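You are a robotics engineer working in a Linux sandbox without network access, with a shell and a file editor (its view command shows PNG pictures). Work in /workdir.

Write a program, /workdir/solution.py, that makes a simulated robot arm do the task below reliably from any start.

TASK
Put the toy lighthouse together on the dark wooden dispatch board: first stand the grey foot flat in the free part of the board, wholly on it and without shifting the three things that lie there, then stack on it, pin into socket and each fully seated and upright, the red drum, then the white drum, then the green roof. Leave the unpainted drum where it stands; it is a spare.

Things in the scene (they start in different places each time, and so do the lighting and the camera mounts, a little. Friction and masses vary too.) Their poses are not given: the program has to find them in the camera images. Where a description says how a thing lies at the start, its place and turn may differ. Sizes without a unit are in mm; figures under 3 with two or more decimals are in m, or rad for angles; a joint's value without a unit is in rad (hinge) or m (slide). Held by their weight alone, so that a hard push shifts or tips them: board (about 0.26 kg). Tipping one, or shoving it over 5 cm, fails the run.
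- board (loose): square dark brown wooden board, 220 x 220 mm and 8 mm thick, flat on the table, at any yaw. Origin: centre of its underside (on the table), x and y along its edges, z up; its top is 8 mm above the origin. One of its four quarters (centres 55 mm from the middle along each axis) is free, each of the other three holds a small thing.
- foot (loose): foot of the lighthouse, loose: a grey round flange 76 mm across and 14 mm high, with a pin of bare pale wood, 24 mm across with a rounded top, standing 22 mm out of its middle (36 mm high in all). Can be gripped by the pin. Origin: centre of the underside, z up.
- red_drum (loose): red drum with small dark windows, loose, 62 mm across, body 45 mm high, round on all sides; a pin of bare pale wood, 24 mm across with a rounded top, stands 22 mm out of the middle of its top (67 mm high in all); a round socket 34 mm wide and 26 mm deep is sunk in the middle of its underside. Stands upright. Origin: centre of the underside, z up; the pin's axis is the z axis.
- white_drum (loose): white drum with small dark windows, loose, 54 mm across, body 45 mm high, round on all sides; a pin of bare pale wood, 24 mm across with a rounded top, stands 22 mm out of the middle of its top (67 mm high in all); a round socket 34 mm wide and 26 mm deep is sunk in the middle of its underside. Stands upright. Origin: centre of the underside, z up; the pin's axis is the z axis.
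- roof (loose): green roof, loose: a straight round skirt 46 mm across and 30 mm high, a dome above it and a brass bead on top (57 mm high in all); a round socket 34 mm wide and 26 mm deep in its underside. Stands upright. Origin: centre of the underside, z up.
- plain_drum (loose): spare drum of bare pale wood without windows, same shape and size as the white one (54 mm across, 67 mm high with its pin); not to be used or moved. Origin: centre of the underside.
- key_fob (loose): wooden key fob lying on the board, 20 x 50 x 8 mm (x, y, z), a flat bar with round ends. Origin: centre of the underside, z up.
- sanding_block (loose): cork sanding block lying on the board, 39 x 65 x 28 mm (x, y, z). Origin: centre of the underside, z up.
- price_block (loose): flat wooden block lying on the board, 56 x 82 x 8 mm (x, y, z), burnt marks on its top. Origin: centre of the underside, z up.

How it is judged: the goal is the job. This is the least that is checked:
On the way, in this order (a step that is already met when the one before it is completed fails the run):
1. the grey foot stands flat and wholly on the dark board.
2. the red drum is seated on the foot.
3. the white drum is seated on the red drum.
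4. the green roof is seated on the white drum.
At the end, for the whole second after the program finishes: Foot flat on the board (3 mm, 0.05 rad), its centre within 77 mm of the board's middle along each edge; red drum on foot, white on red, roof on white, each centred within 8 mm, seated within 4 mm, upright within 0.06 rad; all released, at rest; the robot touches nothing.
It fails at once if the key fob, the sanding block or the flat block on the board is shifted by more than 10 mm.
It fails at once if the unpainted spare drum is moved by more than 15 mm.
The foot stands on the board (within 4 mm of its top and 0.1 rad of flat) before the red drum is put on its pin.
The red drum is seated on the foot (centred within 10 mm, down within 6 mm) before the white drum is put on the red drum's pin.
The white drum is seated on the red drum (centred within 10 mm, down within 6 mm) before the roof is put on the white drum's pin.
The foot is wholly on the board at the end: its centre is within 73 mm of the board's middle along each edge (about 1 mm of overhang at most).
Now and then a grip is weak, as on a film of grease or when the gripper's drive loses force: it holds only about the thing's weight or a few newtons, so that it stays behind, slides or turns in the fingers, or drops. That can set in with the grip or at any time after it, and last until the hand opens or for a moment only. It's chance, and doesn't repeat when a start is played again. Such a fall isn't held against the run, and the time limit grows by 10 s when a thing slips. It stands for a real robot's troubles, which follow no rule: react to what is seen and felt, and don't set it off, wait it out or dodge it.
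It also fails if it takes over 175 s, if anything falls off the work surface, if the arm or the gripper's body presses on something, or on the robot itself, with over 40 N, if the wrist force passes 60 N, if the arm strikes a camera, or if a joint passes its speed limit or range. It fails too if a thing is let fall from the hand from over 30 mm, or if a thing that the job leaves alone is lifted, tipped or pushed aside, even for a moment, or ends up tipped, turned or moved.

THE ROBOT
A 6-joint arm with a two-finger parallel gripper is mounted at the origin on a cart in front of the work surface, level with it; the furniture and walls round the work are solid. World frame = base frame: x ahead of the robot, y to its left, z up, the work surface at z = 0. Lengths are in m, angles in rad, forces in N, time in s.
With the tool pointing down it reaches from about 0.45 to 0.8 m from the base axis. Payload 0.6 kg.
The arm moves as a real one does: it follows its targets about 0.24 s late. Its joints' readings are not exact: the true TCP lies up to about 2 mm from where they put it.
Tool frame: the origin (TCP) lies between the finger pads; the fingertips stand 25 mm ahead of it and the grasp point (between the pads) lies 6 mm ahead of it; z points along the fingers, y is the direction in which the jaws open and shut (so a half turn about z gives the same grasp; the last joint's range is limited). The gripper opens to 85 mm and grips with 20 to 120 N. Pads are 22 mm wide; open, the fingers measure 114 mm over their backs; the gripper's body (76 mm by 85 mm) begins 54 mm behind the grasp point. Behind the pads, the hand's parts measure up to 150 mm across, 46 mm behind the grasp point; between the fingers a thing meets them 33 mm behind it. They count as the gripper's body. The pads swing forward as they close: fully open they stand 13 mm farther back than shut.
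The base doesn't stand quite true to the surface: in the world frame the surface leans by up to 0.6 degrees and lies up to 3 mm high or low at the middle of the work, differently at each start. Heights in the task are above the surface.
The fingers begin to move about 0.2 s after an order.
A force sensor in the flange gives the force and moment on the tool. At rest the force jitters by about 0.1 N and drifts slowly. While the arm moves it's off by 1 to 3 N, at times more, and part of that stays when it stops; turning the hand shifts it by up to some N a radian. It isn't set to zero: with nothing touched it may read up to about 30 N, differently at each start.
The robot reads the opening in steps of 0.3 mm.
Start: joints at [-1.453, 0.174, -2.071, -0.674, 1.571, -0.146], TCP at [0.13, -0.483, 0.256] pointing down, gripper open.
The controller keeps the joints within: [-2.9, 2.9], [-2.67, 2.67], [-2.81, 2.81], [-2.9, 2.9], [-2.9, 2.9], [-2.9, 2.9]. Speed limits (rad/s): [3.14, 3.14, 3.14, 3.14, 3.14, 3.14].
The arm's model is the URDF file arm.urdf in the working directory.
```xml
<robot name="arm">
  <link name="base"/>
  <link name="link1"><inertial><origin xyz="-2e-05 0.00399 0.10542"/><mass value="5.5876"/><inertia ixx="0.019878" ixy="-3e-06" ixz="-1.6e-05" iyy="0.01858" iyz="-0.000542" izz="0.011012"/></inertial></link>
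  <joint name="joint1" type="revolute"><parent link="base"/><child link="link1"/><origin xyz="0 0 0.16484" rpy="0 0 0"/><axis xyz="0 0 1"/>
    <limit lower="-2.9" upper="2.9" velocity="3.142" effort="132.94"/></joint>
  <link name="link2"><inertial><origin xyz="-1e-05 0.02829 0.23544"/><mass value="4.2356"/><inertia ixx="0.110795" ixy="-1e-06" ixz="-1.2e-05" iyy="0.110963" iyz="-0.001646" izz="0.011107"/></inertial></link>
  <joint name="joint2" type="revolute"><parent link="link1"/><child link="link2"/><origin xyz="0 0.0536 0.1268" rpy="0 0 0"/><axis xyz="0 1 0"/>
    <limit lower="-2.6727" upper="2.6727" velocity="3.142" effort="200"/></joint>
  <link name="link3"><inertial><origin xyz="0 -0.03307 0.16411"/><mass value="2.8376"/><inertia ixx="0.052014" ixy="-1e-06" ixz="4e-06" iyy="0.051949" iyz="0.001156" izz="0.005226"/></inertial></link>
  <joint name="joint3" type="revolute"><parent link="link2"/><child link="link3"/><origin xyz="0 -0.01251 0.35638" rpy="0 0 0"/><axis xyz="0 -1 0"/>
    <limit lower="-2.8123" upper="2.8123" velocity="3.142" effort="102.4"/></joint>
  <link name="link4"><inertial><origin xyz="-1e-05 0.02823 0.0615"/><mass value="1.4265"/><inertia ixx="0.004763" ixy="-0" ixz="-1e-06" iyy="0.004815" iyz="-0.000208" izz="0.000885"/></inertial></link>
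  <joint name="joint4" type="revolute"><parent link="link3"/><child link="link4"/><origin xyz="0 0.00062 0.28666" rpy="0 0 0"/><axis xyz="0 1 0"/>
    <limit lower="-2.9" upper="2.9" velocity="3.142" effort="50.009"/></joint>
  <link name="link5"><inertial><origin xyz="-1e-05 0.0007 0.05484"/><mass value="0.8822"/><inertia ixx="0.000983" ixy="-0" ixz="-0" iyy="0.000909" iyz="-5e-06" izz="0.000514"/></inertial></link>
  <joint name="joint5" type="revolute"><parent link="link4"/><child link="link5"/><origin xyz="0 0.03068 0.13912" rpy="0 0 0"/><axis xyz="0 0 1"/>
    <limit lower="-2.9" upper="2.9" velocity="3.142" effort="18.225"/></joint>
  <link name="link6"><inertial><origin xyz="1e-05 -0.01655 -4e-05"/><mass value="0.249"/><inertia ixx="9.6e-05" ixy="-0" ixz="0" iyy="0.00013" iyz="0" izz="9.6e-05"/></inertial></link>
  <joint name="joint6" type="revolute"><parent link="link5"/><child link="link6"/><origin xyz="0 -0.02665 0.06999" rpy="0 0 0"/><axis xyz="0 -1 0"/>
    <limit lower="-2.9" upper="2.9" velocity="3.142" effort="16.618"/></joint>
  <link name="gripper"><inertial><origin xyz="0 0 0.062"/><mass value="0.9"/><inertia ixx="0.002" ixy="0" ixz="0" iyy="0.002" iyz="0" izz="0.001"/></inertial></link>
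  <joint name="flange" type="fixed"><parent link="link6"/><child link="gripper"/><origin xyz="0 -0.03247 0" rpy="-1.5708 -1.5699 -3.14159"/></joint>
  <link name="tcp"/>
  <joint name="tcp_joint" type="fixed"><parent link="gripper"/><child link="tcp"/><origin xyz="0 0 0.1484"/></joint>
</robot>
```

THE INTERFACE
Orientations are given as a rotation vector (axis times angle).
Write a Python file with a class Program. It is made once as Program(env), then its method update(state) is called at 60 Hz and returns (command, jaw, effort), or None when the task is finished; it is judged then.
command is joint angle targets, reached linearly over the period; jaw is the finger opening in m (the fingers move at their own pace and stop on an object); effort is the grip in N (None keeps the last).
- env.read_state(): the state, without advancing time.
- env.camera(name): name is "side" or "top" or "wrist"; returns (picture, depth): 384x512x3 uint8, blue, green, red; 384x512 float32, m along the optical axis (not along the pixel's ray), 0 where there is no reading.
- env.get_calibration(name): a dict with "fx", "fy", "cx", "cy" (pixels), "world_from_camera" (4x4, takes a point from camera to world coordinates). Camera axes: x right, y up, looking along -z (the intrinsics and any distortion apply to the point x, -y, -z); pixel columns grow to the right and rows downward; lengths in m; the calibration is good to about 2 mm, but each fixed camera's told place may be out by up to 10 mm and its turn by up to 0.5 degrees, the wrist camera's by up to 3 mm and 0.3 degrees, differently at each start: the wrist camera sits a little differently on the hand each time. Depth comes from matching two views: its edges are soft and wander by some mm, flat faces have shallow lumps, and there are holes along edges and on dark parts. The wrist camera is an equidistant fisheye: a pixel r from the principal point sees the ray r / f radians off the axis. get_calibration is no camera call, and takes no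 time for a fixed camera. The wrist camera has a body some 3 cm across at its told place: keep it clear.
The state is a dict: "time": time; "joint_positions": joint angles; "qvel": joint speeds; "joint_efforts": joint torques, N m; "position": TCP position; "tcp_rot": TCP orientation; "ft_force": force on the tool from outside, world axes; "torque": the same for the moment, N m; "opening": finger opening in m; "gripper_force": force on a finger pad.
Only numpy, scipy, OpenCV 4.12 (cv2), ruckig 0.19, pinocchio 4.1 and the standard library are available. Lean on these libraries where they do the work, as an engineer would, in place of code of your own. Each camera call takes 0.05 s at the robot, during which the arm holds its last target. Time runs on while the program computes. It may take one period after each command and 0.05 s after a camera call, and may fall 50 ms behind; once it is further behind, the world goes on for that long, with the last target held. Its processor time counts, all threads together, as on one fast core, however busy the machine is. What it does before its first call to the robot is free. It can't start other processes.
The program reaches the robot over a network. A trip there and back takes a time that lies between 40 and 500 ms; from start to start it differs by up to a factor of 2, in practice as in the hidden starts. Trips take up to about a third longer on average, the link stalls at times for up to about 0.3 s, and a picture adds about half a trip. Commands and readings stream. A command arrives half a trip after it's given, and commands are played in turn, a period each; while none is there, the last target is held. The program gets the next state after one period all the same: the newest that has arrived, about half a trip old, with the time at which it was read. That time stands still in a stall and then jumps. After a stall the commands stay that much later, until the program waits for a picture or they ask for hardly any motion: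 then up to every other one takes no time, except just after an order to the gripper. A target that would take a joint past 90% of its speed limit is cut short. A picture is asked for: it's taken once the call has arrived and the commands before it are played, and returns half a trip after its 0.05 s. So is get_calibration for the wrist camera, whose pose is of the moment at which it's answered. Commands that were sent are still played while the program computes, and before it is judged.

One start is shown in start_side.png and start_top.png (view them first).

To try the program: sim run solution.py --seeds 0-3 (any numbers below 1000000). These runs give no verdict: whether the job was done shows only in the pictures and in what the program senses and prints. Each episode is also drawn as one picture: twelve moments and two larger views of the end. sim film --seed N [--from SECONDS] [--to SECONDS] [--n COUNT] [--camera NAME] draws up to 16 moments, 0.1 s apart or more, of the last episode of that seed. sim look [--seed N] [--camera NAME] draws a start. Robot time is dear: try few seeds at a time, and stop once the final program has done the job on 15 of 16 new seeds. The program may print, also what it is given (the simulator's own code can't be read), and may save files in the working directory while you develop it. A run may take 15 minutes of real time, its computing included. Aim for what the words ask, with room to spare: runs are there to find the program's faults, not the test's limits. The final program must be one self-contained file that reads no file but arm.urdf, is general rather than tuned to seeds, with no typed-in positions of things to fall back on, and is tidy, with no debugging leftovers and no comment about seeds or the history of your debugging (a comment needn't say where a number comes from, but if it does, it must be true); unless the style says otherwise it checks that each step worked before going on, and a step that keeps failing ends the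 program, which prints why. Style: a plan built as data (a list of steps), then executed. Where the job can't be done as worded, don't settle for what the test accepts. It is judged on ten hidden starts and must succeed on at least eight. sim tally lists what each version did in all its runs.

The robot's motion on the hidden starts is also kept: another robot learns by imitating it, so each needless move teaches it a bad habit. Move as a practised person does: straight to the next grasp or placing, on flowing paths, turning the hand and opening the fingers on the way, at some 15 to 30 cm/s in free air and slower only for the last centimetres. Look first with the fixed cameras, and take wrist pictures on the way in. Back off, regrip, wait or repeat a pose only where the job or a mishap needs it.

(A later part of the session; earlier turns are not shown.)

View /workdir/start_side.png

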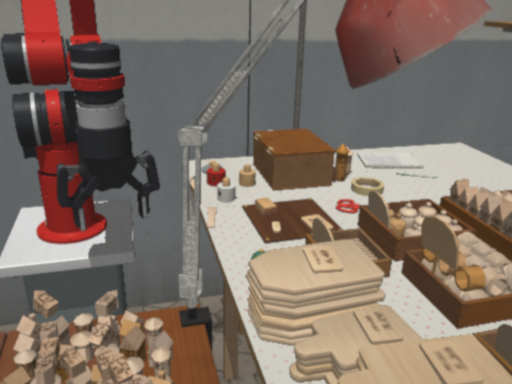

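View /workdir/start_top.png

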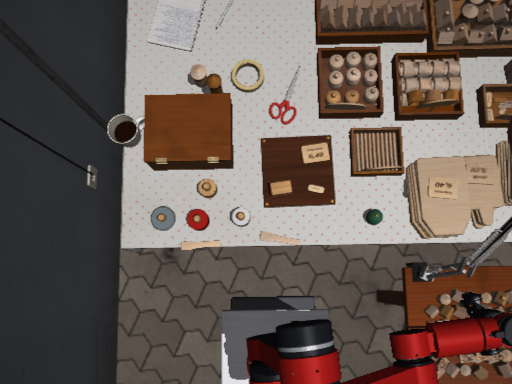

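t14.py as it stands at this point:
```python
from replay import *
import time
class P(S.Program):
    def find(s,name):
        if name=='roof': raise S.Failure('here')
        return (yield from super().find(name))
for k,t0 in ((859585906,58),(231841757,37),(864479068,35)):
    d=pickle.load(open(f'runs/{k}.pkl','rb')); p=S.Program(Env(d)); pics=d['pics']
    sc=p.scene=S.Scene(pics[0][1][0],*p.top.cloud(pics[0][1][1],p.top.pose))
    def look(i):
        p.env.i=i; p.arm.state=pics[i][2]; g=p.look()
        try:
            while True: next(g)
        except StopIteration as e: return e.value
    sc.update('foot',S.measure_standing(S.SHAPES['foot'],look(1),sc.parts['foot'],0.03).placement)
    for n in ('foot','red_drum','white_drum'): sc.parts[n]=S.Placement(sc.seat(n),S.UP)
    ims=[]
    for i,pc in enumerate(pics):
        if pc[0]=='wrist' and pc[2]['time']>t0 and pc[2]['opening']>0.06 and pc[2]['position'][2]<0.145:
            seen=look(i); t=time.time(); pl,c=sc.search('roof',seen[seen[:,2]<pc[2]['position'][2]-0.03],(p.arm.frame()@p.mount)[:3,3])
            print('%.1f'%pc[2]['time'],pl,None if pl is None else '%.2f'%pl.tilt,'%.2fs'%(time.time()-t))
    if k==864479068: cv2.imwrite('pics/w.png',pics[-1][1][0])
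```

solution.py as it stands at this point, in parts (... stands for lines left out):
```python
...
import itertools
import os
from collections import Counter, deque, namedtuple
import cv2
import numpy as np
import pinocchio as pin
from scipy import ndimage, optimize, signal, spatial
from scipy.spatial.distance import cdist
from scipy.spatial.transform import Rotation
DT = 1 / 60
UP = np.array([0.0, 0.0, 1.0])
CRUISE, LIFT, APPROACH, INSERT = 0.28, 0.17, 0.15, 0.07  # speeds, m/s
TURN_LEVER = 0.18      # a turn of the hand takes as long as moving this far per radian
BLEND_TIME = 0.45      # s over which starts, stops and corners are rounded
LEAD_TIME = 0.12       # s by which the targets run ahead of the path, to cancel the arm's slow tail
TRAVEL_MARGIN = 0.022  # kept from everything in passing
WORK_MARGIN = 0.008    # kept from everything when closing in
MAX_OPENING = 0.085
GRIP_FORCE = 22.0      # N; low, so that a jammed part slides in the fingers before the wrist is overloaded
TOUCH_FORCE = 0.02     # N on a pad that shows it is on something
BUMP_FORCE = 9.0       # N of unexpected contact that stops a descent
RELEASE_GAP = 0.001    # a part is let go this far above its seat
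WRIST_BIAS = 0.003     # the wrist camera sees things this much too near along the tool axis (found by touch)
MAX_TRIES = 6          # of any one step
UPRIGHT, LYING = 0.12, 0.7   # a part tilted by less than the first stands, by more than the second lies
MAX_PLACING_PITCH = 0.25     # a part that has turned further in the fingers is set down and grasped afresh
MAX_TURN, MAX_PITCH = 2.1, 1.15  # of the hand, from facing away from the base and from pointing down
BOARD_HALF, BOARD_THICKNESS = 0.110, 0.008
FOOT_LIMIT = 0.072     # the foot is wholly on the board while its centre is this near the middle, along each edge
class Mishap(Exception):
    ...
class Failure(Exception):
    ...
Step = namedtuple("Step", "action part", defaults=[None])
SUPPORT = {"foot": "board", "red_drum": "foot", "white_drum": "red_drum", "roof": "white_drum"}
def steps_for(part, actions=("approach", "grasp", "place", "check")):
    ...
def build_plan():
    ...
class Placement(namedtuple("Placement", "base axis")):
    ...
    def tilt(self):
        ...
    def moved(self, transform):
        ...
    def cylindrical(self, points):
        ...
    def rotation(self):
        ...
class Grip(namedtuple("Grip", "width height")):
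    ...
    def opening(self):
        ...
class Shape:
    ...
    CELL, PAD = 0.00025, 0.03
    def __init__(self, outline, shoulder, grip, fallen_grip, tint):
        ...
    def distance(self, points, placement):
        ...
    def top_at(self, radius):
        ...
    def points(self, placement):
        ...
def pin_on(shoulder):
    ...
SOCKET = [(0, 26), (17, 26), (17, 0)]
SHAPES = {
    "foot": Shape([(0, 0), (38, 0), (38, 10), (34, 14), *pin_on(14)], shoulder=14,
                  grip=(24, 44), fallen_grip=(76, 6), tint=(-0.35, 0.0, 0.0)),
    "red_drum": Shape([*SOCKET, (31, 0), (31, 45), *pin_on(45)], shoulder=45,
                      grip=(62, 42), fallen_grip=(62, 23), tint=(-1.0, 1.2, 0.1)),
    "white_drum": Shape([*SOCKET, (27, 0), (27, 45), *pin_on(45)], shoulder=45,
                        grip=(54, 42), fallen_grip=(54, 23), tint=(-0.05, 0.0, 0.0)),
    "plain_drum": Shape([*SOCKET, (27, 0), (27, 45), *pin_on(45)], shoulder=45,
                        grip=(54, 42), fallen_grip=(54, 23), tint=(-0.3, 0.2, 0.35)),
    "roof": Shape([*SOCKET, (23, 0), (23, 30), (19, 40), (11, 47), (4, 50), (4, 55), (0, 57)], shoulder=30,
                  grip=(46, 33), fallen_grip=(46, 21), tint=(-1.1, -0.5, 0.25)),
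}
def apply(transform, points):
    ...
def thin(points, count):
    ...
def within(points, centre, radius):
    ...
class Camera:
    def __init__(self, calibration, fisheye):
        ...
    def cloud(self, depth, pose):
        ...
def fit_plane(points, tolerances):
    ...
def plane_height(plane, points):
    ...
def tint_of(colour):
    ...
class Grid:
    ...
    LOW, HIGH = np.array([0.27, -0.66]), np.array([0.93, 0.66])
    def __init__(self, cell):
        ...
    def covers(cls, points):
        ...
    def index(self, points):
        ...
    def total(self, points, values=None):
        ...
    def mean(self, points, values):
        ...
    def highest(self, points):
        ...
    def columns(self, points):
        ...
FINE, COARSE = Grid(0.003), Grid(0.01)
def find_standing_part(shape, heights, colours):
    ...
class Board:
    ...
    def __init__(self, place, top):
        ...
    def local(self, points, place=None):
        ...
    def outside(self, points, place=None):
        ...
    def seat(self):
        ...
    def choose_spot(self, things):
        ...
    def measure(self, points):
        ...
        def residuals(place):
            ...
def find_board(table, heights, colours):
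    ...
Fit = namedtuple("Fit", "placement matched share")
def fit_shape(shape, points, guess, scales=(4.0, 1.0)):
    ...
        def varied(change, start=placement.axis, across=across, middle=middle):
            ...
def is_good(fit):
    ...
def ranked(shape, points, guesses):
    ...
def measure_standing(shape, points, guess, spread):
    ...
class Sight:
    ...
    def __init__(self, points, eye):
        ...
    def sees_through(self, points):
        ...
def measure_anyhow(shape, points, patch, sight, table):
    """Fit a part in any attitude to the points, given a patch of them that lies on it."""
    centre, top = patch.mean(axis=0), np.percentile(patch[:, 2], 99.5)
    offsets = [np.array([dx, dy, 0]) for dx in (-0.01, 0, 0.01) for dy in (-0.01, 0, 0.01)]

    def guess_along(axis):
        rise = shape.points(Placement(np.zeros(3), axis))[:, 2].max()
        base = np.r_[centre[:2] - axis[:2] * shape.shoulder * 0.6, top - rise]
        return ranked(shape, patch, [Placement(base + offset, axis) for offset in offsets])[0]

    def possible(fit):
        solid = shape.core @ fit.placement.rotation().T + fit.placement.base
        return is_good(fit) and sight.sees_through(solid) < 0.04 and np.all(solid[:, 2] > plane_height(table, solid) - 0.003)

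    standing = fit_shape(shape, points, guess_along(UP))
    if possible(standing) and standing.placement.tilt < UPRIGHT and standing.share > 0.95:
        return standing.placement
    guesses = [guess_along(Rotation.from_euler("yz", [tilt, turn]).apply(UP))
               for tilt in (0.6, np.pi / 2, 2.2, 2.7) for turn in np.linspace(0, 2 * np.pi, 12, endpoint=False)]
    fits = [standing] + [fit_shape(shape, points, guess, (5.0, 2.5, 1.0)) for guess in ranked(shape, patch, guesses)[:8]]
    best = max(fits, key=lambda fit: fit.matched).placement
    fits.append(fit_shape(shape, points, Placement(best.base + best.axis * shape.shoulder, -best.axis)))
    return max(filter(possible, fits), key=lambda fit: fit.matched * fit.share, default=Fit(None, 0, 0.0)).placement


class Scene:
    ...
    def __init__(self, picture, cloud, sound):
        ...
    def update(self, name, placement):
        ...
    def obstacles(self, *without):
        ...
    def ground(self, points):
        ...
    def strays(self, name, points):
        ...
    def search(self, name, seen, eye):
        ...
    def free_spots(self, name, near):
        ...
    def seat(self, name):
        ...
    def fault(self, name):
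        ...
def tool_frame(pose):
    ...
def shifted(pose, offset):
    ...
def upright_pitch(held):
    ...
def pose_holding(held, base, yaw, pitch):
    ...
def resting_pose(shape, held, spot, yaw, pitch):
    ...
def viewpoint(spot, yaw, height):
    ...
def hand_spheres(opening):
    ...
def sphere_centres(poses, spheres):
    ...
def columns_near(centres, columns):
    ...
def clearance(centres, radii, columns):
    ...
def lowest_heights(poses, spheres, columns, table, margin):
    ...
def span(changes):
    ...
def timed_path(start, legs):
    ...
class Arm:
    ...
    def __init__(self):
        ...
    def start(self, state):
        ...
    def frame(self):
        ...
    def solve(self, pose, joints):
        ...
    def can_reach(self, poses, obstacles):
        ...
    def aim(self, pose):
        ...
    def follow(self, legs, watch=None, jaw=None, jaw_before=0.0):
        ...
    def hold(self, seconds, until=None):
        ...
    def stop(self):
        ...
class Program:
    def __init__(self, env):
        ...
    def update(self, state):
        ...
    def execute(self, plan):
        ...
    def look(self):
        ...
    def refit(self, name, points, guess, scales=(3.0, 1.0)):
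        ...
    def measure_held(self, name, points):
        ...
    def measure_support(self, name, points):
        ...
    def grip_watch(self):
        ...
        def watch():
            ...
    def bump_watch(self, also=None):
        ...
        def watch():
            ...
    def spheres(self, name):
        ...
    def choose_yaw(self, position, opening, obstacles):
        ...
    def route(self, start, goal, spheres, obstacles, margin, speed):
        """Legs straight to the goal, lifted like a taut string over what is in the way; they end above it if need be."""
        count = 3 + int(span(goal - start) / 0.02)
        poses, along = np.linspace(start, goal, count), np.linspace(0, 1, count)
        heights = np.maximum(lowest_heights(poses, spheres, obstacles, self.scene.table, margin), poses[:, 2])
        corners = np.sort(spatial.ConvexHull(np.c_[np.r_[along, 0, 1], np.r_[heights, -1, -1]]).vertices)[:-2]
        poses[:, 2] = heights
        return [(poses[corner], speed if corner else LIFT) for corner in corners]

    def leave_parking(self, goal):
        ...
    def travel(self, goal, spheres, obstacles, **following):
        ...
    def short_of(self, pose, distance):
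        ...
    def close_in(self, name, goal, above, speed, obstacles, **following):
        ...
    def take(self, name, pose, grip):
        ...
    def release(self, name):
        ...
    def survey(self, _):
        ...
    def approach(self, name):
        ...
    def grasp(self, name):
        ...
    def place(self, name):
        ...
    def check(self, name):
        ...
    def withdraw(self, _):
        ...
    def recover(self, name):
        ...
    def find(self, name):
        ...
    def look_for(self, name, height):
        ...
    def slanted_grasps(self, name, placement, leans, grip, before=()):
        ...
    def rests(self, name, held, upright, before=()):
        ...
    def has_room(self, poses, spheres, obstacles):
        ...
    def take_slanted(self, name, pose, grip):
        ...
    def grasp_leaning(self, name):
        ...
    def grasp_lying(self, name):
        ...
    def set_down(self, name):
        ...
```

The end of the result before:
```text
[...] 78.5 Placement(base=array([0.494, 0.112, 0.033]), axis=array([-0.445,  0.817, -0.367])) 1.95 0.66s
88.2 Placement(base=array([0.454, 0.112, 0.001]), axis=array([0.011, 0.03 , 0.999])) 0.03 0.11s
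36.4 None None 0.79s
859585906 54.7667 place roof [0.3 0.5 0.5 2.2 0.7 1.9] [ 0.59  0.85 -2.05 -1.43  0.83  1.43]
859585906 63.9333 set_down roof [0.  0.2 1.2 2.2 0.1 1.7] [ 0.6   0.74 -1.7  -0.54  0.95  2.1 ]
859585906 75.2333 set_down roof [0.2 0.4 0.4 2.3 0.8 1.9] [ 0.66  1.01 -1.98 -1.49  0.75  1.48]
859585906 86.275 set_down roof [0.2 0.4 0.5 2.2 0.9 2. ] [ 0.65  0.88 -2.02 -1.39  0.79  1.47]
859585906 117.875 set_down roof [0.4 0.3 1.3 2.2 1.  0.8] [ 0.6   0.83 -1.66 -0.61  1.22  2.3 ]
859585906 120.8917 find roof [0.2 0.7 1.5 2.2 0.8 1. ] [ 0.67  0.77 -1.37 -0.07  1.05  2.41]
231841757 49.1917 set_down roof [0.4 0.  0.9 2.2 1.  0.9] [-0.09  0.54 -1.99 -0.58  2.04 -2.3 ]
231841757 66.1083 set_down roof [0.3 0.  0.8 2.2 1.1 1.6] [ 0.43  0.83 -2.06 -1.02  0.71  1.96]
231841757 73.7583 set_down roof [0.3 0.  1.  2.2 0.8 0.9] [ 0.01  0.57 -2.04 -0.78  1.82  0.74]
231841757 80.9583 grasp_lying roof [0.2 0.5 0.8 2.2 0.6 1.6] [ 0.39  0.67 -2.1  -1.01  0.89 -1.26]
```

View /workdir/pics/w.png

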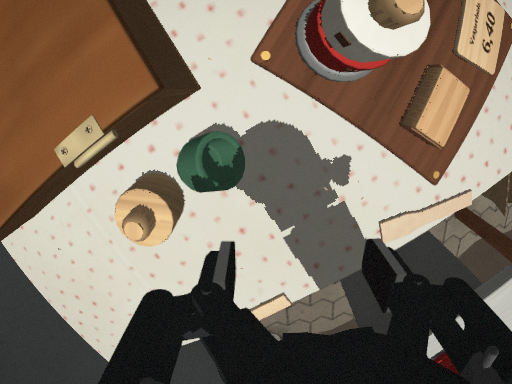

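```bash
cd /workdir; sed 's/((859585906,58),(231841757,37),(864479068,35))/((864479068,35),)/' t14.py | sed '2a o=S.fit_shape\ndef f(sh,pts,g,*a):\n    r=o(sh,pts,g,*a); print(len(pts),g,r); return r\nS.fit_shape=f\nst=S.Sight.sees_through\ndef s2(s,p): r=st(s,p); print(r,p[:,2].min()); return r\nS.Sight.sees_through=s2' > t15.py; python3 t15.py | sed 's/Placement//g; s/array//g; s/np.float64//; s/np.int64//'
```

```text
5593 (base=([ 0.398, -0.209, -0.002]), axis=([0., 0., 1.])) Fit(placement=(base=([ 0.394, -0.209, -0.003]), axis=([-0.005, -0.01 ,  1.   ])), matched=(5547), share=(0.9917754335776864))
6579 (base=([0.524, 0.15 , 0.001]), axis=([0., 0., 1.])) Fit(placement=(base=([0.527, 0.153, 0.011]), axis=([-0.126, -0.519,  0.846])), matched=(1890), share=(0.790133779264214))
0.5921052631578947 0.023468443510720027
6579 (base=([0.516, 0.14 , 0.034]), axis=([1., 0., 0.])) Fit(placement=(base=([0.513, 0.137, 0.038]), axis=([ 0.929, -0.016, -0.369])), matched=(1491), share=(0.6299112801013942))
6579 (base=([0.499, 0.159, 0.034]), axis=([ 0.866, -0.5  ,  0.   ])) Fit(placement=(base=([0.5  , 0.157, 0.036]), axis=([ 0.81 , -0.585,  0.024])), matched=(1686), share=(0.6425304878048781))
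6579 (base=([0.532, 0.14 , 0.033]), axis=([-1.,  0.,  0.])) Fit(placement=(base=([0.536, 0.14 , 0.03 ]), axis=([-0.969, -0.084,  0.232])), matched=(1523), share=(0.5974892114554727))
6579 (base=([0.533, 0.134, 0.033]), axis=([-0.5  ,  0.866,  0.   ])) Fit(placement=(base=([0.525, 0.135, 0.045]), axis=([ 0.068,  0.73 , -0.68 ])), matched=(2206), share=(0.8237490664675131))
6579 (base=([0.524, 0.148, 0.033]), axis=([-0., -1.,  0.])) Fit(placement=(base=([0.525, 0.149, 0.024]), axis=([-0.076, -0.772,  0.631])), matched=(2026), share=(0.8276143790849673))
6579 (base=([0.55 , 0.131, 0.033]), axis=([-0.866,  0.5  ,  0.   ])) Fit(placement=(base=([0.552, 0.14 , 0.025]), axis=([-0.93 ,  0.004,  0.367])), matched=(1694), share=(0.6385224274406333))
6579 (base=([0.55 , 0.159, 0.033]), axis=([-0.866, -0.5  ,  0.   ])) Fit(placement=(base=([0.549, 0.158, 0.024]), axis=([-0.79 , -0.527,  0.314])), matched=(1596), share=(0.6263736263736264))
6579 (base=([0.524, 0.132, 0.033]), axis=([0., 1., 0.])) Fit(placement=(base=([0.522, 0.135, 0.045]), axis=([ 0.052,  0.742, -0.669])), matched=(2104), share=(0.7856609410007468))
6579 (base=([0.527, 0.157, 0.025]), axis=([-0.068, -0.73 ,  0.68 ])) Fit(placement=(base=([0.526, 0.154, 0.027]), axis=([-0.068, -0.712,  0.699])), matched=(2112), share=(0.81199538638985))
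0.5921052631578947 0.023468443510720027
0.13157894736842105 0.009187045205022372
0.9210526315789473 0.026936789840114772
0.13157894736842105 0.009343412298390238
0.9473684210526315 0.03304246838401369
36.4 None None 0.89s
```

```bash
cd /workdir; cat >> t15.py <<'E'
S.fit_shape=o
sh=S.SHAPES['roof']; pts=seen[S.within(seen,np.array([0.525,0.145]),0.04)&(seen[:,2]>0.004)&(seen[:,2]<0.08)]
pl=S.Placement(np.array([0.525, 0.135, 0.045]),np.array([0.068,  0.73 , -0.68 ]))
for i in range(6): r=o(sh,pts,pl,(3.,1.)); pl=r.placement; print(r)
rr,h=pl.cylindrical(pts); img=np.zeros((760,500,3),np.uint8); k=(h>-0.005)&(h<0.069)
img[(700-h[k]*1e4).astype(int),(rr[k]*1e4).astype(int).clip(0,499)]=255; O=sh.outline*1e4; cv2.polylines(img,[np.c_[O[:,0],700-O[:,1]].astype(np.int32)],False,(0,0,255)); cv2.imwrite('pics/a.png',img)
E
python3 t15.py | tail -6 | cut -c1-200
```

View /workdir/pics/a.png

```text
Fit(placement=Placement(base=array([0.525, 0.135, 0.045]), axis=array([ 0.069,  0.73 , -0.68 ])), matched=np.int64(2209), share=np.float64(0.8248693054518297))
Fit(placement=Placement(base=array([0.525, 0.135, 0.045]), axis=array([ 0.069,  0.73 , -0.68 ])), matched=np.int64(2207), share=np.float64(0.8241224794622853))
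Fit(placement=Placement(base=array([0.525, 0.135, 0.045]), axis=array([ 0.069,  0.73 , -0.68 ])), matched=np.int64(2207), share=np.float64(0.8241224794622853))
Fit(placement=Placement(base=array([0.525, 0.135, 0.045]), axis=array([ 0.069,  0.73 , -0.68 ])), matched=np.int64(2207), share=np.float64(0.8241224794622853))
Fit(placement=Placement(base=array([0.525, 0.135, 0.045]), axis=array([ 0.069,  0.73 , -0.68 ])), matched=np.int64(2207), share=np.float64(0.8241224794622853))
Fit(placement=Placement(base=array([0.525, 0.135, 0.045]), axis=array([ 0.069,  0.73 , -0.68 ])), matched=np.int64(2207), share=np.float64(0.8241224794622853))
```

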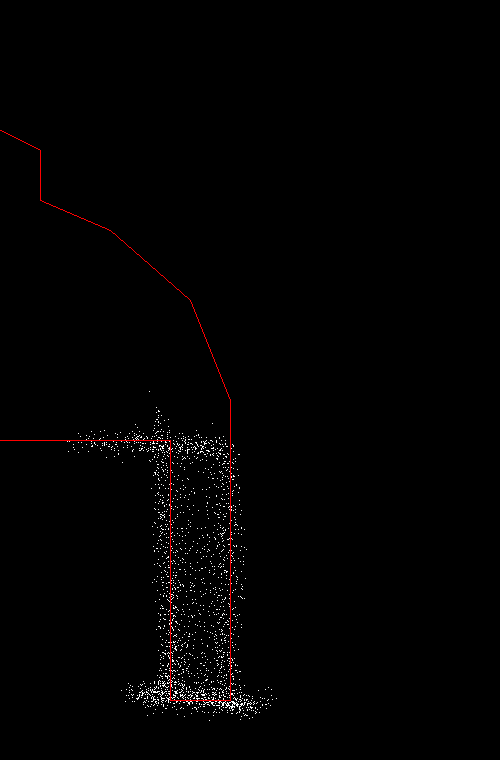

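```bash
cd /workdir; python3 - <<'E'
exec(open('ed.py').read())
rep('''    fits.append(fit_shape(shape, points, Placement(best.base + best.axis * shape.shoulder, -best.axis)))
''','''    # The best may be end for end, or off by the thickness of the socket's wall.
    retries = [Placement(best.base + best.axis * shape.shoulder, -best.axis)]
    retries += [Placement(best.base + side * 0.006 * across, best.axis)
                for across in best.rotation().T[:2] for side in (-1, 1)]
    fits += [fit_shape(shape, points, guess, (2.5, 1.0)) for guess in retries]
''')
rep('''        poses[:, 2] = heights
''','''        poses[:, 2] = heights
        if max(abs(start[4]), abs(goal[4])) > 0.3:  # a slanted hand makes the wrist joints work much harder
            speed = min(speed, APPROACH)
''')
save()
E
python3 t14.py | tail -2; cat -n solution.py | sed -n '1,140p;420,1100p'; awk 'length>120{print FILENAME":"NR}' solution.py
```

```text
88.2 Placement(base=array([0.454, 0.112, 0.001]), axis=array([0.011, 0.03 , 0.999])) 0.03 0.12s
36.4 Placement(base=array([0.523, 0.131, 0.041]), axis=array([ 0.06 ,  0.71 , -0.702])) 2.35 1.06s
     1	"""Build the toy lighthouse on the dispatch board.
     2	
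     3	The top camera maps the table once. Each part is then measured with the wrist camera on the way in, by fitting its
     4	turned shape to the depth picture. The picture taken before a placing shows the held part and its support together,
     5	so errors of the camera mount cancel. The arm is stiff, so parts are lowered to a measured height, not pressed home.
     6	
     7	The plan is a list of steps (build_plan). Every action is a generator that yields once per control period.
     8	A hand pose is (x, y, z, yaw, pitch); pitch 0 points straight down. Lengths are in m unless marked.
     9	"""
    10	import itertools
    11	import os
    12	from collections import Counter, deque, namedtuple
    13	
    14	import cv2
    15	import numpy as np
    16	import pinocchio as pin
    17	from scipy import ndimage, optimize, signal, spatial
    18	from scipy.spatial.distance import cdist
    19	from scipy.spatial.transform import Rotation
    20	
    21	DT = 1 / 60
    22	UP = np.array([0.0, 0.0, 1.0])
    23	
    24	CRUISE, LIFT, APPROACH, INSERT = 0.28, 0.17, 0.15, 0.07  # speeds, m/s
    25	TURN_LEVER = 0.18      # a turn of the hand takes as long as moving this far per radian
    26	BLEND_TIME = 0.45      # s over which starts, stops and corners are rounded
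    27	LEAD_TIME = 0.12       # s by which the targets run ahead of the path, to cancel the arm's slow tail
    28	TRAVEL_MARGIN = 0.022  # kept from everything in passing
    29	WORK_MARGIN = 0.008    # kept from everything when closing in
    30	MAX_OPENING = 0.085
    31	GRIP_FORCE = 22.0      # N; low, so that a jammed part slides in the fingers before the wrist is overloaded
    32	TOUCH_FORCE = 0.02     # N on a pad that shows it is on something
    33	BUMP_FORCE = 9.0       # N of unexpected contact that stops a descent
    34	RELEASE_GAP = 0.001    # a part is let go this far above its seat
    35	WRIST_BIAS = 0.003     # the wrist camera sees things this much too near along the tool axis (found by touch)
    36	MAX_TRIES = 6          # of any one step
    37	UPRIGHT, LYING = 0.12, 0.7   # a part tilted by less than the first stands, by more than the second lies
    38	MAX_PLACING_PITCH = 0.25     # a part that has turned further in the fingers is set down and grasped afresh
    39	MAX_TURN, MAX_PITCH = 2.1, 1.15  # of the hand, from facing away from the base and from pointing down
    40	
    41	BOARD_HALF, BOARD_THICKNESS = 0.110, 0.008
    42	FOOT_LIMIT = 0.072     # the foot is wholly on the board while its centre is this near the middle, along each edge
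    43	
    44	
    45	class Mishap(Exception):
    46	    """A step went wrong, but the part can be tried again."""
    47	
    48	
    49	class Failure(Exception):
    50	    """The job cannot go on."""
    51	
    52	
    53	# ---------------------------------------------------------------------------------------------------------- the plan
    54	
    55	Step = namedtuple("Step", "action part", defaults=[None])
    56	SUPPORT = {"foot": "board", "red_drum": "foot", "white_drum": "red_drum", "roof": "white_drum"}
    57	
    58	
    59	def steps_for(part, actions=("approach", "grasp", "place", "check")):
    60	    return [Step(action, part) for action in actions]
    61	
    62	
    63	def build_plan():
    64	    return [Step("survey"), *(step for part in SUPPORT for step in steps_for(part)), Step("withdraw")]
    65	
    66	
    67	# --------------------------------------------------------------------------------------------------------- the parts
    68	
    69	class Placement(namedtuple("Placement", "base axis")):
    70	    """Where a round part is: the centre of its underside and the direction of its axis."""
    71	
    72	    @property
    73	    def tilt(self):
    74	        return np.arccos(np.clip(self.axis[2], -1, 1))
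    75	
    76	    def moved(self, transform):
    77	        return Placement(apply(transform, self.base), transform[:3, :3] @ self.axis)
    78	
    79	    def cylindrical(self, points):
    80	        """Distance from the axis and height along it."""
    81	        offset = points - self.base
    82	        height = offset @ self.axis
    83	        return np.linalg.norm(offset - height[..., None] * self.axis, axis=-1), height
    84	
    85	    def rotation(self):
    86	        return Rotation.align_vectors([self.axis], [UP])[0].as_matrix()
    87	
    88	
    89	class Grip(namedtuple("Grip", "width height")):
    90	    """The width between the pads, and how far along the part's axis the TCP goes."""
    91	
    92	    @property
    93	    def opening(self):
    94	        return min(self.width + 0.024, MAX_OPENING)
    95	
    96	
    97	class Shape:
    98	    """A turned part. Its outline of (radius, height), its shoulder and its grips are given in mm."""
    99	
   100	    CELL, PAD = 0.00025, 0.03
   101	
   102	    def __init__(self, outline, shoulder, grip, fallen_grip, tint):
   103	        self.outline = np.array(outline) / 1000
   104	        self.radius, self.height = self.outline.max(axis=0)
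   105	        self.shoulder = shoulder / 1000  # the top of the body, where the next part sits
   106	        self.grip, self.fallen_grip = Grip(*np.divide(grip, 1000)), Grip(*np.divide(fallen_grip, 1000))
   107	        self.safe_tilt = 0.42 * np.arctan2(self.radius, 0.6 * self.shoulder)  # from which it rocks back upright
   108	        self.tint = np.array(tint)  # see tint_of
   109	
   110	        size = (np.array([self.height + 2 * self.PAD, self.radius + self.PAD]) / self.CELL).astype(int)
   111	        solid = np.zeros(size, np.uint8)
   112	        cv2.fillPoly(solid, [np.round((self.outline + [0, self.PAD]) / self.CELL).astype(np.int32)], 1)
   113	        self.field = (ndimage.distance_transform_edt(1 - solid) - ndimage.distance_transform_edt(solid)) * self.CELL
   114	        self.tops = np.maximum((solid * np.arange(size[0])[:, None]).max(axis=0) * self.CELL - self.PAD, 0)
   115	
   116	        rings = np.unique([(r, h) for r, h in self.outline if r > 0], axis=0)
   117	        self.skin = np.array([(r * np.cos(a), r * np.sin(a), h) for r, h in rings
   118	                              for a in np.linspace(0, 2 * np.pi, int(r / 0.002) + 2, endpoint=False)])
   119	        lattice = np.mgrid[-0.042:0.043:0.006, -0.042:0.043:0.006, 0.003:0.07:0.006].reshape(3, -1).T
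   120	        self.core = lattice[self.distance(lattice, Placement(np.zeros(3), UP)) < -0.0025]
   121	
   122	    def distance(self, points, placement):
   123	        """Signed distance from points to the part's surface."""
   124	        radius, height = placement.cylindrical(points)
   125	        index = np.array([height + self.PAD, radius]) / self.CELL
   126	        return ndimage.map_coordinates(self.field, index, order=1, mode="nearest")
   127	
   128	    def top_at(self, radius):
   129	        return np.interp(radius / self.CELL, np.arange(len(self.tops)), self.tops)
   130	
   131	    def points(self, placement):
   132	        return self.skin @ placement.rotation().T + placement.base
   133	
   134	
   135	def pin_on(shoulder):
   136	    return [(12, shoulder), (12, shoulder + 17), (8, shoulder + 22), (0, shoulder + 22)]
   137	
   138	
   139	SOCKET = [(0, 26), (17, 26), (17, 0)]
   140	SHAPES = {
   420	        seen = sound & Grid.covers(cloud) & (cloud[..., 2] > -0.03)
   421	        points, colours = cloud[seen], picture[seen].astype(np.float32)
   422	        self.table = fit_plane(thin(points[points[:, 2] < 0.02], 4000), (0.012, 0.008, 0.006, 0.005))
   423	        self.inland = ndimage.distance_transform_edt(ndimage.binary_closing(COARSE.total(points) > 2)) * COARSE.cell
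   424	        height = points[:, 2] - plane_height(self.table, points)
   425	        cloth = np.median(thin(colours[np.abs(height) < 0.004], 4000), axis=0)
   426	        maps = FINE.mean(points, np.c_[height, colours / cloth])
   427	        heights, colours = np.ascontiguousarray(maps[..., 0]), np.ascontiguousarray(maps[..., 1:])
   428	
   429	        self.parts = {}
   430	        self.measured = set()          # what the wrist camera has seen
   431	        self.correction = np.zeros(3)  # to be added to what the top camera sees
   432	        clutter = (height > 0.013) & (heights.ravel()[FINE.index(points)] > 0.010)
   433	        for name, shape in SHAPES.items():
   434	            xy, cost = find_standing_part(shape, heights, colours)
   435	            if cost > 1.5:
   436	                raise Failure(f"the {name} is not in the top picture")
   437	            self.parts[name] = Placement(np.r_[xy, plane_height(self.table, xy)], UP)
   438	            clutter &= ~within(points, xy, shape.radius + 0.012)
   439	        if spatial.distance.pdist([p.base for p in self.parts.values()]).min() < 0.04:
   440	            raise Failure("the parts cannot be told apart in the top picture")
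   441	
   442	        self.board, things = find_board(self.table, heights, colours)
   443	        self.board.choose_spot(things)
   444	        clutter &= (self.board.outside(points) > 0.006) | (height > 0.024)
   445	        face = COARSE.centres[self.board.outside(COARSE.centres) < 0]
   446	        face = np.c_[face, plane_height(self.board.top, face)]
   447	        things = np.c_[things, plane_height(self.board.top, things) + 0.008]
   448	        self.clutter = COARSE.columns(np.r_[points[clutter], face, things])
   449	
   450	    def update(self, name, placement):
   451	        """Take a wrist measurement. A part's first one also corrects all that only the top camera has seen."""
   452	        if name not in self.measured:
   453	            shift = placement.base - self.parts[name].base
   454	            self.correction += shift
   455	            self.clutter += shift
   456	            self.table = self.table + [0, 0, shift[2]]
   457	            for other in self.parts.keys() - self.measured:
   458	                self.parts[other] = Placement(self.parts[other].base + shift, UP)
   459	            if "board" not in self.measured:
   460	                self.board.place[:2] += shift[:2]
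   461	                self.board.top[2] += shift[2]
   462	            self.measured.add(name)
   463	        self.parts[name] = placement
   464	
   465	    def obstacles(self, *without):
   466	        return np.vstack([self.clutter, *(SHAPES[name].points(placement) for name, placement in self.parts.items()
   467	                                          if name not in without)])
   468	
   469	    def ground(self, points):
   470	        """The height of the table, or of the board, under the points."""
   471	        return plane_height(self.table, points) + BOARD_THICKNESS * (self.board.outside(points) < 0.004)
   472	
   473	    def strays(self, name, points):
   474	        """Patches of the points that rise above everything else that is known, the largest first."""
   475	        points = points[Grid.covers(points)]
   476	        known = np.r_[self.obstacles(name), points[points[:, 2] > 0.2]]  # whatever is that high is the arm
   477	        floor = ndimage.maximum_filter(COARSE.highest(known[Grid.covers(known)]), 3)
   478	        floor = np.maximum(floor, plane_height(self.table, COARSE.centres))
   479	        points = points[points[:, 2] > floor.ravel()[COARSE.index(points)] + 0.009]
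   480	        labels, count = ndimage.label(COARSE.total(points) > 4)
   481	        volumes = ndimage.sum_labels((COARSE.highest(points) - floor) * COARSE.cell ** 2, labels, range(1, count + 1))
   482	        labels = labels.ravel()[COARSE.index(points)]
   483	        return [points[labels == index + 1] for index in np.argsort(-volumes)[:3] if volumes[index] > 1.2e-5]
   484	
   485	    def search(self, name, seen, eye):
   486	        """Look for the part among a wrist picture's points. Returns its placement and place; either may be None."""
   487	        points = seen[seen[:, 2] > self.ground(seen) + 0.004]
   488	        patches = self.strays(name, points)
   489	        for patch in patches:
   490	            centre = patch.mean(axis=0)
   491	            around = points[within(points, centre, 0.065)]
   492	            for other in self.parts.keys() - {name}:
   493	                around = around[SHAPES[other].distance(around, self.parts[other]) > 0.003]
   494	            sight = Sight(seen[within(seen, centre, 0.12)], eye)
   495	            placement = measure_anyhow(SHAPES[name], around, patch, sight, self.table)
   496	            if placement is not None:
   497	                return placement, centre
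   498	        return None, patches[0].mean(axis=0) if patches else None
   499	
   500	    def free_spots(self, name, near):
   501	        """Places on the bare table with room for the part, well apart, the nearest first."""
   502	        cells = COARSE.centres[(self.inland > 0.08) & (np.abs(np.linalg.norm(COARSE.centres, axis=-1) - 0.57) < 0.11)]
   503	        cells = cells[spatial.KDTree(self.obstacles(name)[:, :2]).query(cells)[0] > SHAPES[name].radius + 0.025]
   504	        spots = []
   505	        for cell in cells[np.argsort(np.linalg.norm(cells - near[:2], axis=1))]:
   506	            if all(np.linalg.norm(cell - spot[:2]) > 0.035 for spot in spots):
   507	                spots.append(np.r_[cell, plane_height(self.table, cell)])
   508	        return spots
   509	
   510	    def seat(self, name):
   511	        """Where the centre of the part's underside belongs."""
   512	        support = SUPPORT[name]
   513	        if support == "board":
   514	            return self.board.seat()
   515	        return self.parts[support].base + UP * SHAPES[support].shoulder
   516	
   517	    def fault(self, name):
   518	        """Why the part is not properly seated, or None if it is."""
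   519	        part = self.parts[name]
   520	        offset = part.base - self.seat(name)
   521	        if part.tilt > 0.06:
   522	            return f"leans by {part.tilt:.2f} rad"
   523	        if abs(offset[2]) > 0.003:
   524	            return f"is {offset[2] * 1000:.0f} mm above its seat"
   525	        if np.linalg.norm(offset[:2]) > 0.007:
   526	            return f"is {np.linalg.norm(offset[:2]) * 1000:.0f} mm off centre"
   527	        if SUPPORT[name] == "board" and np.abs(self.board.local(part.base)).max() > FOOT_LIMIT - 0.002:
   528	            return "is too near the edge of the board"
   529	        return None
   530	
   531	
   532	# ------------------------------------------------------------------------------------------------------------ motion
   533	
   534	def tool_frame(pose):
   535	    frame = np.eye(4)
   536	    frame[:3, :3] = pin.rpy.rpyToMatrix(np.pi, pose[4], pose[3])
   537	    frame[:3, 3] = pose[:3]
   538	    return frame
< truncated lines 262-594 >
...np.linspace(first + 0.1, max(past, last - 0.6), 8):
   872	            beyond = max(bearing - past, 0)  # once past, spiral outwards and start down
   873	            radius, height = inner + 0.13 * beyond, start[2] - 0.06 * beyond
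   874	            pose = [radius * np.cos(bearing), radius * np.sin(bearing), height, start[3] + bearing - first, 0]
   875	            legs.append((np.array(pose), CRUISE))
   876	        return legs
   877	
   878	    def travel(self, goal, spheres, obstacles, **following):
   879	        legs = self.leave_parking(goal) if self.parked else []
   880	        self.parked = False
   881	        if self.held is not None:  # straight up first, so that a part which stays behind is not dragged
   882	            legs.append((np.r_[self.arm.pose[:2], max(self.arm.pose[2], self.lifted), self.arm.pose[3:]], LIFT))
   883	        start = legs[-1][0] if legs else self.arm.pose
   884	        legs += self.route(start, goal, spheres, obstacles, TRAVEL_MARGIN, CRUISE)
   885	        yield from self.arm.follow(legs, **following)
   886	
   887	    def short_of(self, pose, distance):
   888	        """A level offset from the pose back towards the hand."""
   889	        back = self.arm.pose[:2] - pose[:2]
   890	        return np.r_[back * distance / max(np.linalg.norm(back), 2 * distance), 0]
   891	
   892	    def close_in(self, name, goal, above, speed, obstacles, **following):
   893	        """Come to a point above the goal, then straight down onto it, the last 6 mm at half the speed."""
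   894	        legs = self.route(self.arm.pose, shifted(goal, UP * above), self.spheres(name), obstacles, WORK_MARGIN, APPROACH)
   895	        yield from self.arm.follow([*legs, (shifted(goal, UP * 0.006), speed), (goal, speed / 2)], **following)
   896	
   897	    def take(self, name, pose, grip):
   898	        """Come down to the pose and close the fingers on the part."""
   899	        arm, placement = self.arm, self.scene.parts[name]
   900	        above = SHAPES[name].points(placement)[:, 2].max() + 0.03 - pose[2]
   901	        arm.jaw = grip.opening
   902	        yield from self.close_in(name, pose, above, APPROACH, self.scene.obstacles(), watch=self.bump_watch(),
   903	                                 jaw=0.0, jaw_before=0.22)
   904	        yield from arm.hold(1.5, until=lambda: arm.state["gripper_force"] > TOUCH_FORCE
   905	                            and arm.state["opening"] < grip.width + 0.001)
   906	        yield from arm.hold(0.05)
   907	        if abs(arm.state["opening"] - grip.width) > 0.004:
   908	            raise Mishap(f"the fingers closed to {arm.state['opening'] * 1000:.0f} mm")
   909	        self.held, self.lifted = placement.moved(np.linalg.inv(tool_frame(pose))), pose[2] + 0.032
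   910	
   911	    def release(self, name):
   912	        self.scene.update(name, self.held.moved(tool_frame(self.arm.pose)))
   913	        self.last_seen = self.arm.pose[:3].copy()
   914	        self.arm.jaw, self.held = Grip(self.arm.state["opening"], 0).opening, None
   915	        yield from self.arm.hold(0.2)
   916	
   917	    # ---- the steps of the plan
   918	
   919	    def survey(self, _):
   920	        picture, depth = self.env.camera("top")
   921	        self.scene = Scene(picture, *self.top.cloud(depth, self.top.pose))
   922	        yield from self.arm.hold(DT)
   923	
   924	    def approach(self, name):
   925	        """Go to just short of the part and measure it."""
   926	        scene, shape = self.scene, SHAPES[name]
   927	        self.last_seen = scene.parts[name].base
   928	        grasp = self.choose_yaw(self.last_seen + UP * shape.grip.height, shape.grip.opening, scene.obstacles(name))
   929	        hover = shifted(grasp, self.short_of(grasp, 0.02) + UP * 0.075)
   930	        yield from self.travel(hover, np.r_[self.spheres(name), hand_spheres(shape.grip.opening)], scene.obstacles(),
   931	                               jaw=shape.grip.opening, jaw_before=0.9)
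   932	        points = yield from self.look()
   933	        fit = measure_standing(shape, points, scene.parts[name], 0.012 if scene.measured else 0.03)
   934	        if not is_good(fit) or fit.placement.tilt > UPRIGHT:
   935	            raise Mishap("it is not standing where it was seen")
   936	        scene.update(name, fit.placement)
   937	
   938	    def grasp(self, name):
   939	        shape, placement = SHAPES[name], self.scene.parts[name]
   940	        position = placement.base + placement.axis * shape.grip.height
   941	        yield from self.take(name, self.choose_yaw(position, shape.grip.opening, self.scene.obstacles(name)), shape.grip)
   942	
   943	    def place(self, name):
   944	        """Carry the part to just short of its seat, measure both, lower it and let go."""
   945	        scene, shape, support = self.scene, SHAPES[name], SUPPORT[name]
   946	        pin_length = 0.0 if support == "board" else SHAPES[support].height - SHAPES[support].shoulder
   947	        still_held = self.grip_watch()
   948	        goal = self.choose_yaw(scene.seat(name) + UP * self.held.base[2], shape.grip.opening, scene.obstacles(name, support))
   949	        in_view = -tool_frame(goal)[:3, 0] * 0.03
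   950	        hover = shifted(goal, self.short_of(goal, 0.025) + in_view + UP * (pin_length + 0.027))
   951	        yield from self.travel(hover, self.spheres(name), scene.obstacles(name), watch=still_held)
   952	
   953	        points = yield from self.look()
   954	        still_held()
   955	        self.measure_held(name, points)
   956	        if abs(upright_pitch(self.held)) > MAX_PLACING_PITCH:
   957	            raise Mishap("it has turned in the fingers")
   958	        self.measure_support(name, points)
   959	
   960	        goal = pose_holding(self.held, scene.seat(name) + UP * RELEASE_GAP, goal[3], upright_pitch(self.held))
   961	        yield from self.close_in(name, goal, pin_length + 0.016, INSERT, scene.obstacles(name),
   962	                                 watch=self.bump_watch(still_held))
   963	        yield from self.release(name)
   964	
   965	    def check(self, name):
   966	        points = yield from self.look()
   967	        fit = self.refit(name, points, self.scene.parts[name])
   968	        if not is_good(fit):
   969	            raise Mishap("it is not where it was put")
   970	        self.scene.update(name, fit.placement)
   971	        if self.scene.fault(name):
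   972	            raise Mishap(f"it {self.scene.fault(name)}")
   973	
   974	    def withdraw(self, _):
   975	        yield from self.arm.follow([(shifted(self.arm.pose, UP * 0.075), LIFT)])
   976	        yield from self.arm.hold(0.2)
   977	
   978	    # ---- the steps that put a mishap right
   979	
   980	    def recover(self, name):
   981	        """Go on with a part that is still held well, set down one that is held badly, or look for one that is gone."""
   982	        arm, shape = self.arm, SHAPES[name]
   983	        if self.held is not None:
   984	            yield from arm.hold(0.2)
   985	            if arm.state["opening"] > 0.006 and arm.state["gripper_force"] > TOUCH_FORCE:
   986	                self.measure_held(name, (yield from self.look()))
   987	                held_well = (abs(upright_pitch(self.held)) < MAX_PLACING_PITCH
   988	                             and abs(arm.state["opening"] - shape.grip.width) < 0.004)
   989	                return steps_for(name, ("place", "check") if held_well else ("set_down", "find"))
   990	            self.held = None
   991	        if arm.jaw == 0:
   992	            arm.jaw = shape.grip.opening
   993	            yield from arm.hold(0.3 if arm.state["opening"] > 0.006 else 0)
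   994	        return steps_for(name, ["find"])
   995	
   996	    def find(self, name):
   997	        """Look where the part was last seen, then wherever the top camera shows something new; go on from there."""
   998	        scene = self.scene
   999	        for height in (0.14, 0.14, 0.25, 0.14):
  1000	            placement = yield from self.look_for(name, height)
  1001	            if placement is not None:
  1002	                break
  1003	        else:
  1004	            raise Failure("it cannot be found")
  1005	        scene.measured.add(name)
  1006	        scene.update(name, placement)
  1007	        if scene.fault(name) is None:
  1008	            return []
  1009	        if placement.tilt > LYING:
  1010	            return steps_for(name, ("grasp_lying", "set_down", "find"))
  1011	        return steps_for(name, ("grasp" if placement.tilt < UPRIGHT else "grasp_leaning", "place", "check"))
  1012	
  1013	    def look_for(self, name, height):
  1014	        """One look for a lost part. Returns its placement, or None with last_seen moved to the best lead."""
  1015	        arm, scene, shape = self.arm, self.scene, SHAPES[name]
  1016	        view = viewpoint(self.last_seen, arm.pose[3], plane_height(scene.table, self.last_seen) + height)
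  1017	        risen = np.r_[arm.pose[:2], max(arm.pose[2], view[2] - 0.01), arm.pose[3:]]
  1018	        on_the_pin = shape.points(Placement(scene.seat(name) + UP * 0.022, UP))
  1019	        legs = self.route(risen, view, self.spheres(name), np.r_[scene.obstacles(name), on_the_pin], TRAVEL_MARGIN, CRUISE)
  1020	        yield from arm.follow([(risen, LIFT), *legs])
  1021	
  1022	        seen = yield from self.look()
  1023	        placement, place = scene.search(name, seen[seen[:, 2] < arm.pose[2] - 0.03], (arm.frame() @ self.mount)[:3, 3])
  1024	        if place is None:
  1025	            cloud, sound = self.top.cloud(self.env.camera("top")[1], self.top.pose)
  1026	            patches = scene.strays(name, cloud[sound] + scene.correction)
  1027	            place = patches[0].mean(axis=0) if patches else self.last_seen
  1028	        self.last_seen = place
  1029	        return placement if np.linalg.norm(place[:2] - arm.pose[:2]) < 0.13 else None
  1030	
  1031	    def slanted_grasps(self, name, placement, leans, grip, before=()):
  1032	        """Grasps with room, the jaws level and across the part, the hand leaning the way its top points."""
  1033	        obstacles, spheres = self.scene.obstacles(name), hand_spheres(grip.opening)
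  1034	        heading, start = np.arctan2(placement.axis[1], placement.axis[0]), [self.arm.pose, *before][-1]
  1035	        half_turns = sorted(range(-2, 3), key=lambda count: abs(heading + count * np.pi - start[3]))
  1036	        for lean, count in itertools.product(leans, half_turns):
  1037	            pose = np.r_[placement.base + placement.axis * grip.height, heading + count * np.pi, lean * (-1) ** count]
  1038	            if placement.tilt > LYING:
  1039	                pose = shifted(pose, -tool_frame(pose)[:3, 2] * 0.006)  # keeps the fingertips off the table
  1040	            if self.has_room([*before, pose], spheres, obstacles):
  1041	                yield pose
  1042	
  1043	    def rests(self, name, held, upright, before=()):
  1044	        """Poses with room that stand the held part on the table, or else lay it there ready to be stood up."""
  1045	        shape, obstacles = SHAPES[name], self.scene.obstacles(name)
  1046	        start, spheres = [self.arm.pose, *before][-1], hand_spheres(shape.fallen_grip.opening)
  1047	        wanted = upright_pitch(held)
  1048	        if not upright:
  1049	            wanted -= np.copysign(np.pi / 2, wanted)
  1050	        pitch = np.clip(wanted, -MAX_PITCH, MAX_PITCH)
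  1051	        if abs(wanted - pitch) > shape.safe_tilt or (name == "foot" and not upright):
  1052	            return
  1053	        for spot in self.scene.free_spots(name, start)[:8]:
  1054	            for turn in sorted(np.arange(-3.2, 3.3, 0.4), key=abs):
  1055	                pose = resting_pose(shape, held, spot, start[3] + turn, pitch)
  1056	                if not self.has_room([*before, pose], spheres, obstacles):
  1057	                    continue
  1058	                laid = held.moved(tool_frame(pose))
  1059	                if upright or list(self.slanted_grasps(name, laid, [0.8], shape.fallen_grip, [*before, pose])):
  1060	                    yield pose
  1061	
  1062	    def has_room(self, poses, spheres, obstacles):
  1063	        """Whether the arm can run through the poses, with room for the hand at the last."""
  1064	        centres = apply(tool_frame(poses[-1]), spheres[:, :3])
  1065	        return (np.min(centres[:, 2] - spheres[:, 3] - plane_height(self.scene.table, centres)) > 0.005
  1066	                and clearance(centres, spheres[:, 3], obstacles) > 0.005 and self.arm.can_reach(poses, obstacles))
  1067	
  1068	    def take_slanted(self, name, pose, grip):
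  1069	        self.arm.jaw = grip.opening
  1070	        yield from self.travel(shifted(pose, UP * 0.07), self.spheres(name), self.scene.obstacles())
  1071	        yield from self.take(name, pose, grip)
  1072	
  1073	    def grasp_leaning(self, name):
  1074	        placement, grip = self.scene.parts[name], SHAPES[name].grip
  1075	        pose = next(self.slanted_grasps(name, placement, (placement.tilt, placement.tilt / 2, 0.0), grip), None)
  1076	        yield from self.grasp(name) if pose is None else self.take_slanted(name, pose, grip)
  1077	
  1078	    def grasp_lying(self, name):
  1079	        """Grasp a fallen part so that it can be stood up, or failing that so that it can be laid down better."""
  1080	        placement, grip = self.scene.parts[name], SHAPES[name].fallen_grip
  1081	        for upright, leans in ((True, (0.8, 0.6, 1.0, 0.4, 0.15)), (False, (0.0, 0.4, 0.8, -0.4))):
  1082	            for pose in self.slanted_grasps(name, placement, leans, grip):
  1083	                held = placement.moved(np.linalg.inv(tool_frame(pose)))
  1084	                if next(self.rests(name, held, upright, [pose]), None) is not None:
  1085	                    return (yield from self.take_slanted(name, pose, grip))
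  1086	        raise Failure("it lies where the hand has no room to stand it up")
  1087	
  1088	    def set_down(self, name):
  1089	        """Put the held part on a free piece of table, to be grasped afresh."""
  1090	        still_held, scene = self.grip_watch(), self.scene
  1091	        goal = next(itertools.chain(self.rests(name, self.held, True), self.rests(name, self.held, False)), None)
  1092	        if goal is None:
  1093	            raise Failure("there is no room to set it down")
  1094	        spot = SHAPES[name].points(self.held.moved(tool_frame(goal))).mean(axis=0)
  1095	        yield from self.travel(shifted(goal, UP * 0.03), self.spheres(name), scene.obstacles(name), watch=still_held)
  1096	
  1097	        points = yield from self.look()
  1098	        still_held()
  1099	        self.measure_held(name, points)
  1100	        offsets = (points[:, 2] - plane_height(scene.table, points))[within(points, spot, 0.1)]
solution.py:398
solution.py:405
solution.py:850
solution.py:894
solution.py:941
solution.py:948
solution.py:1019
```

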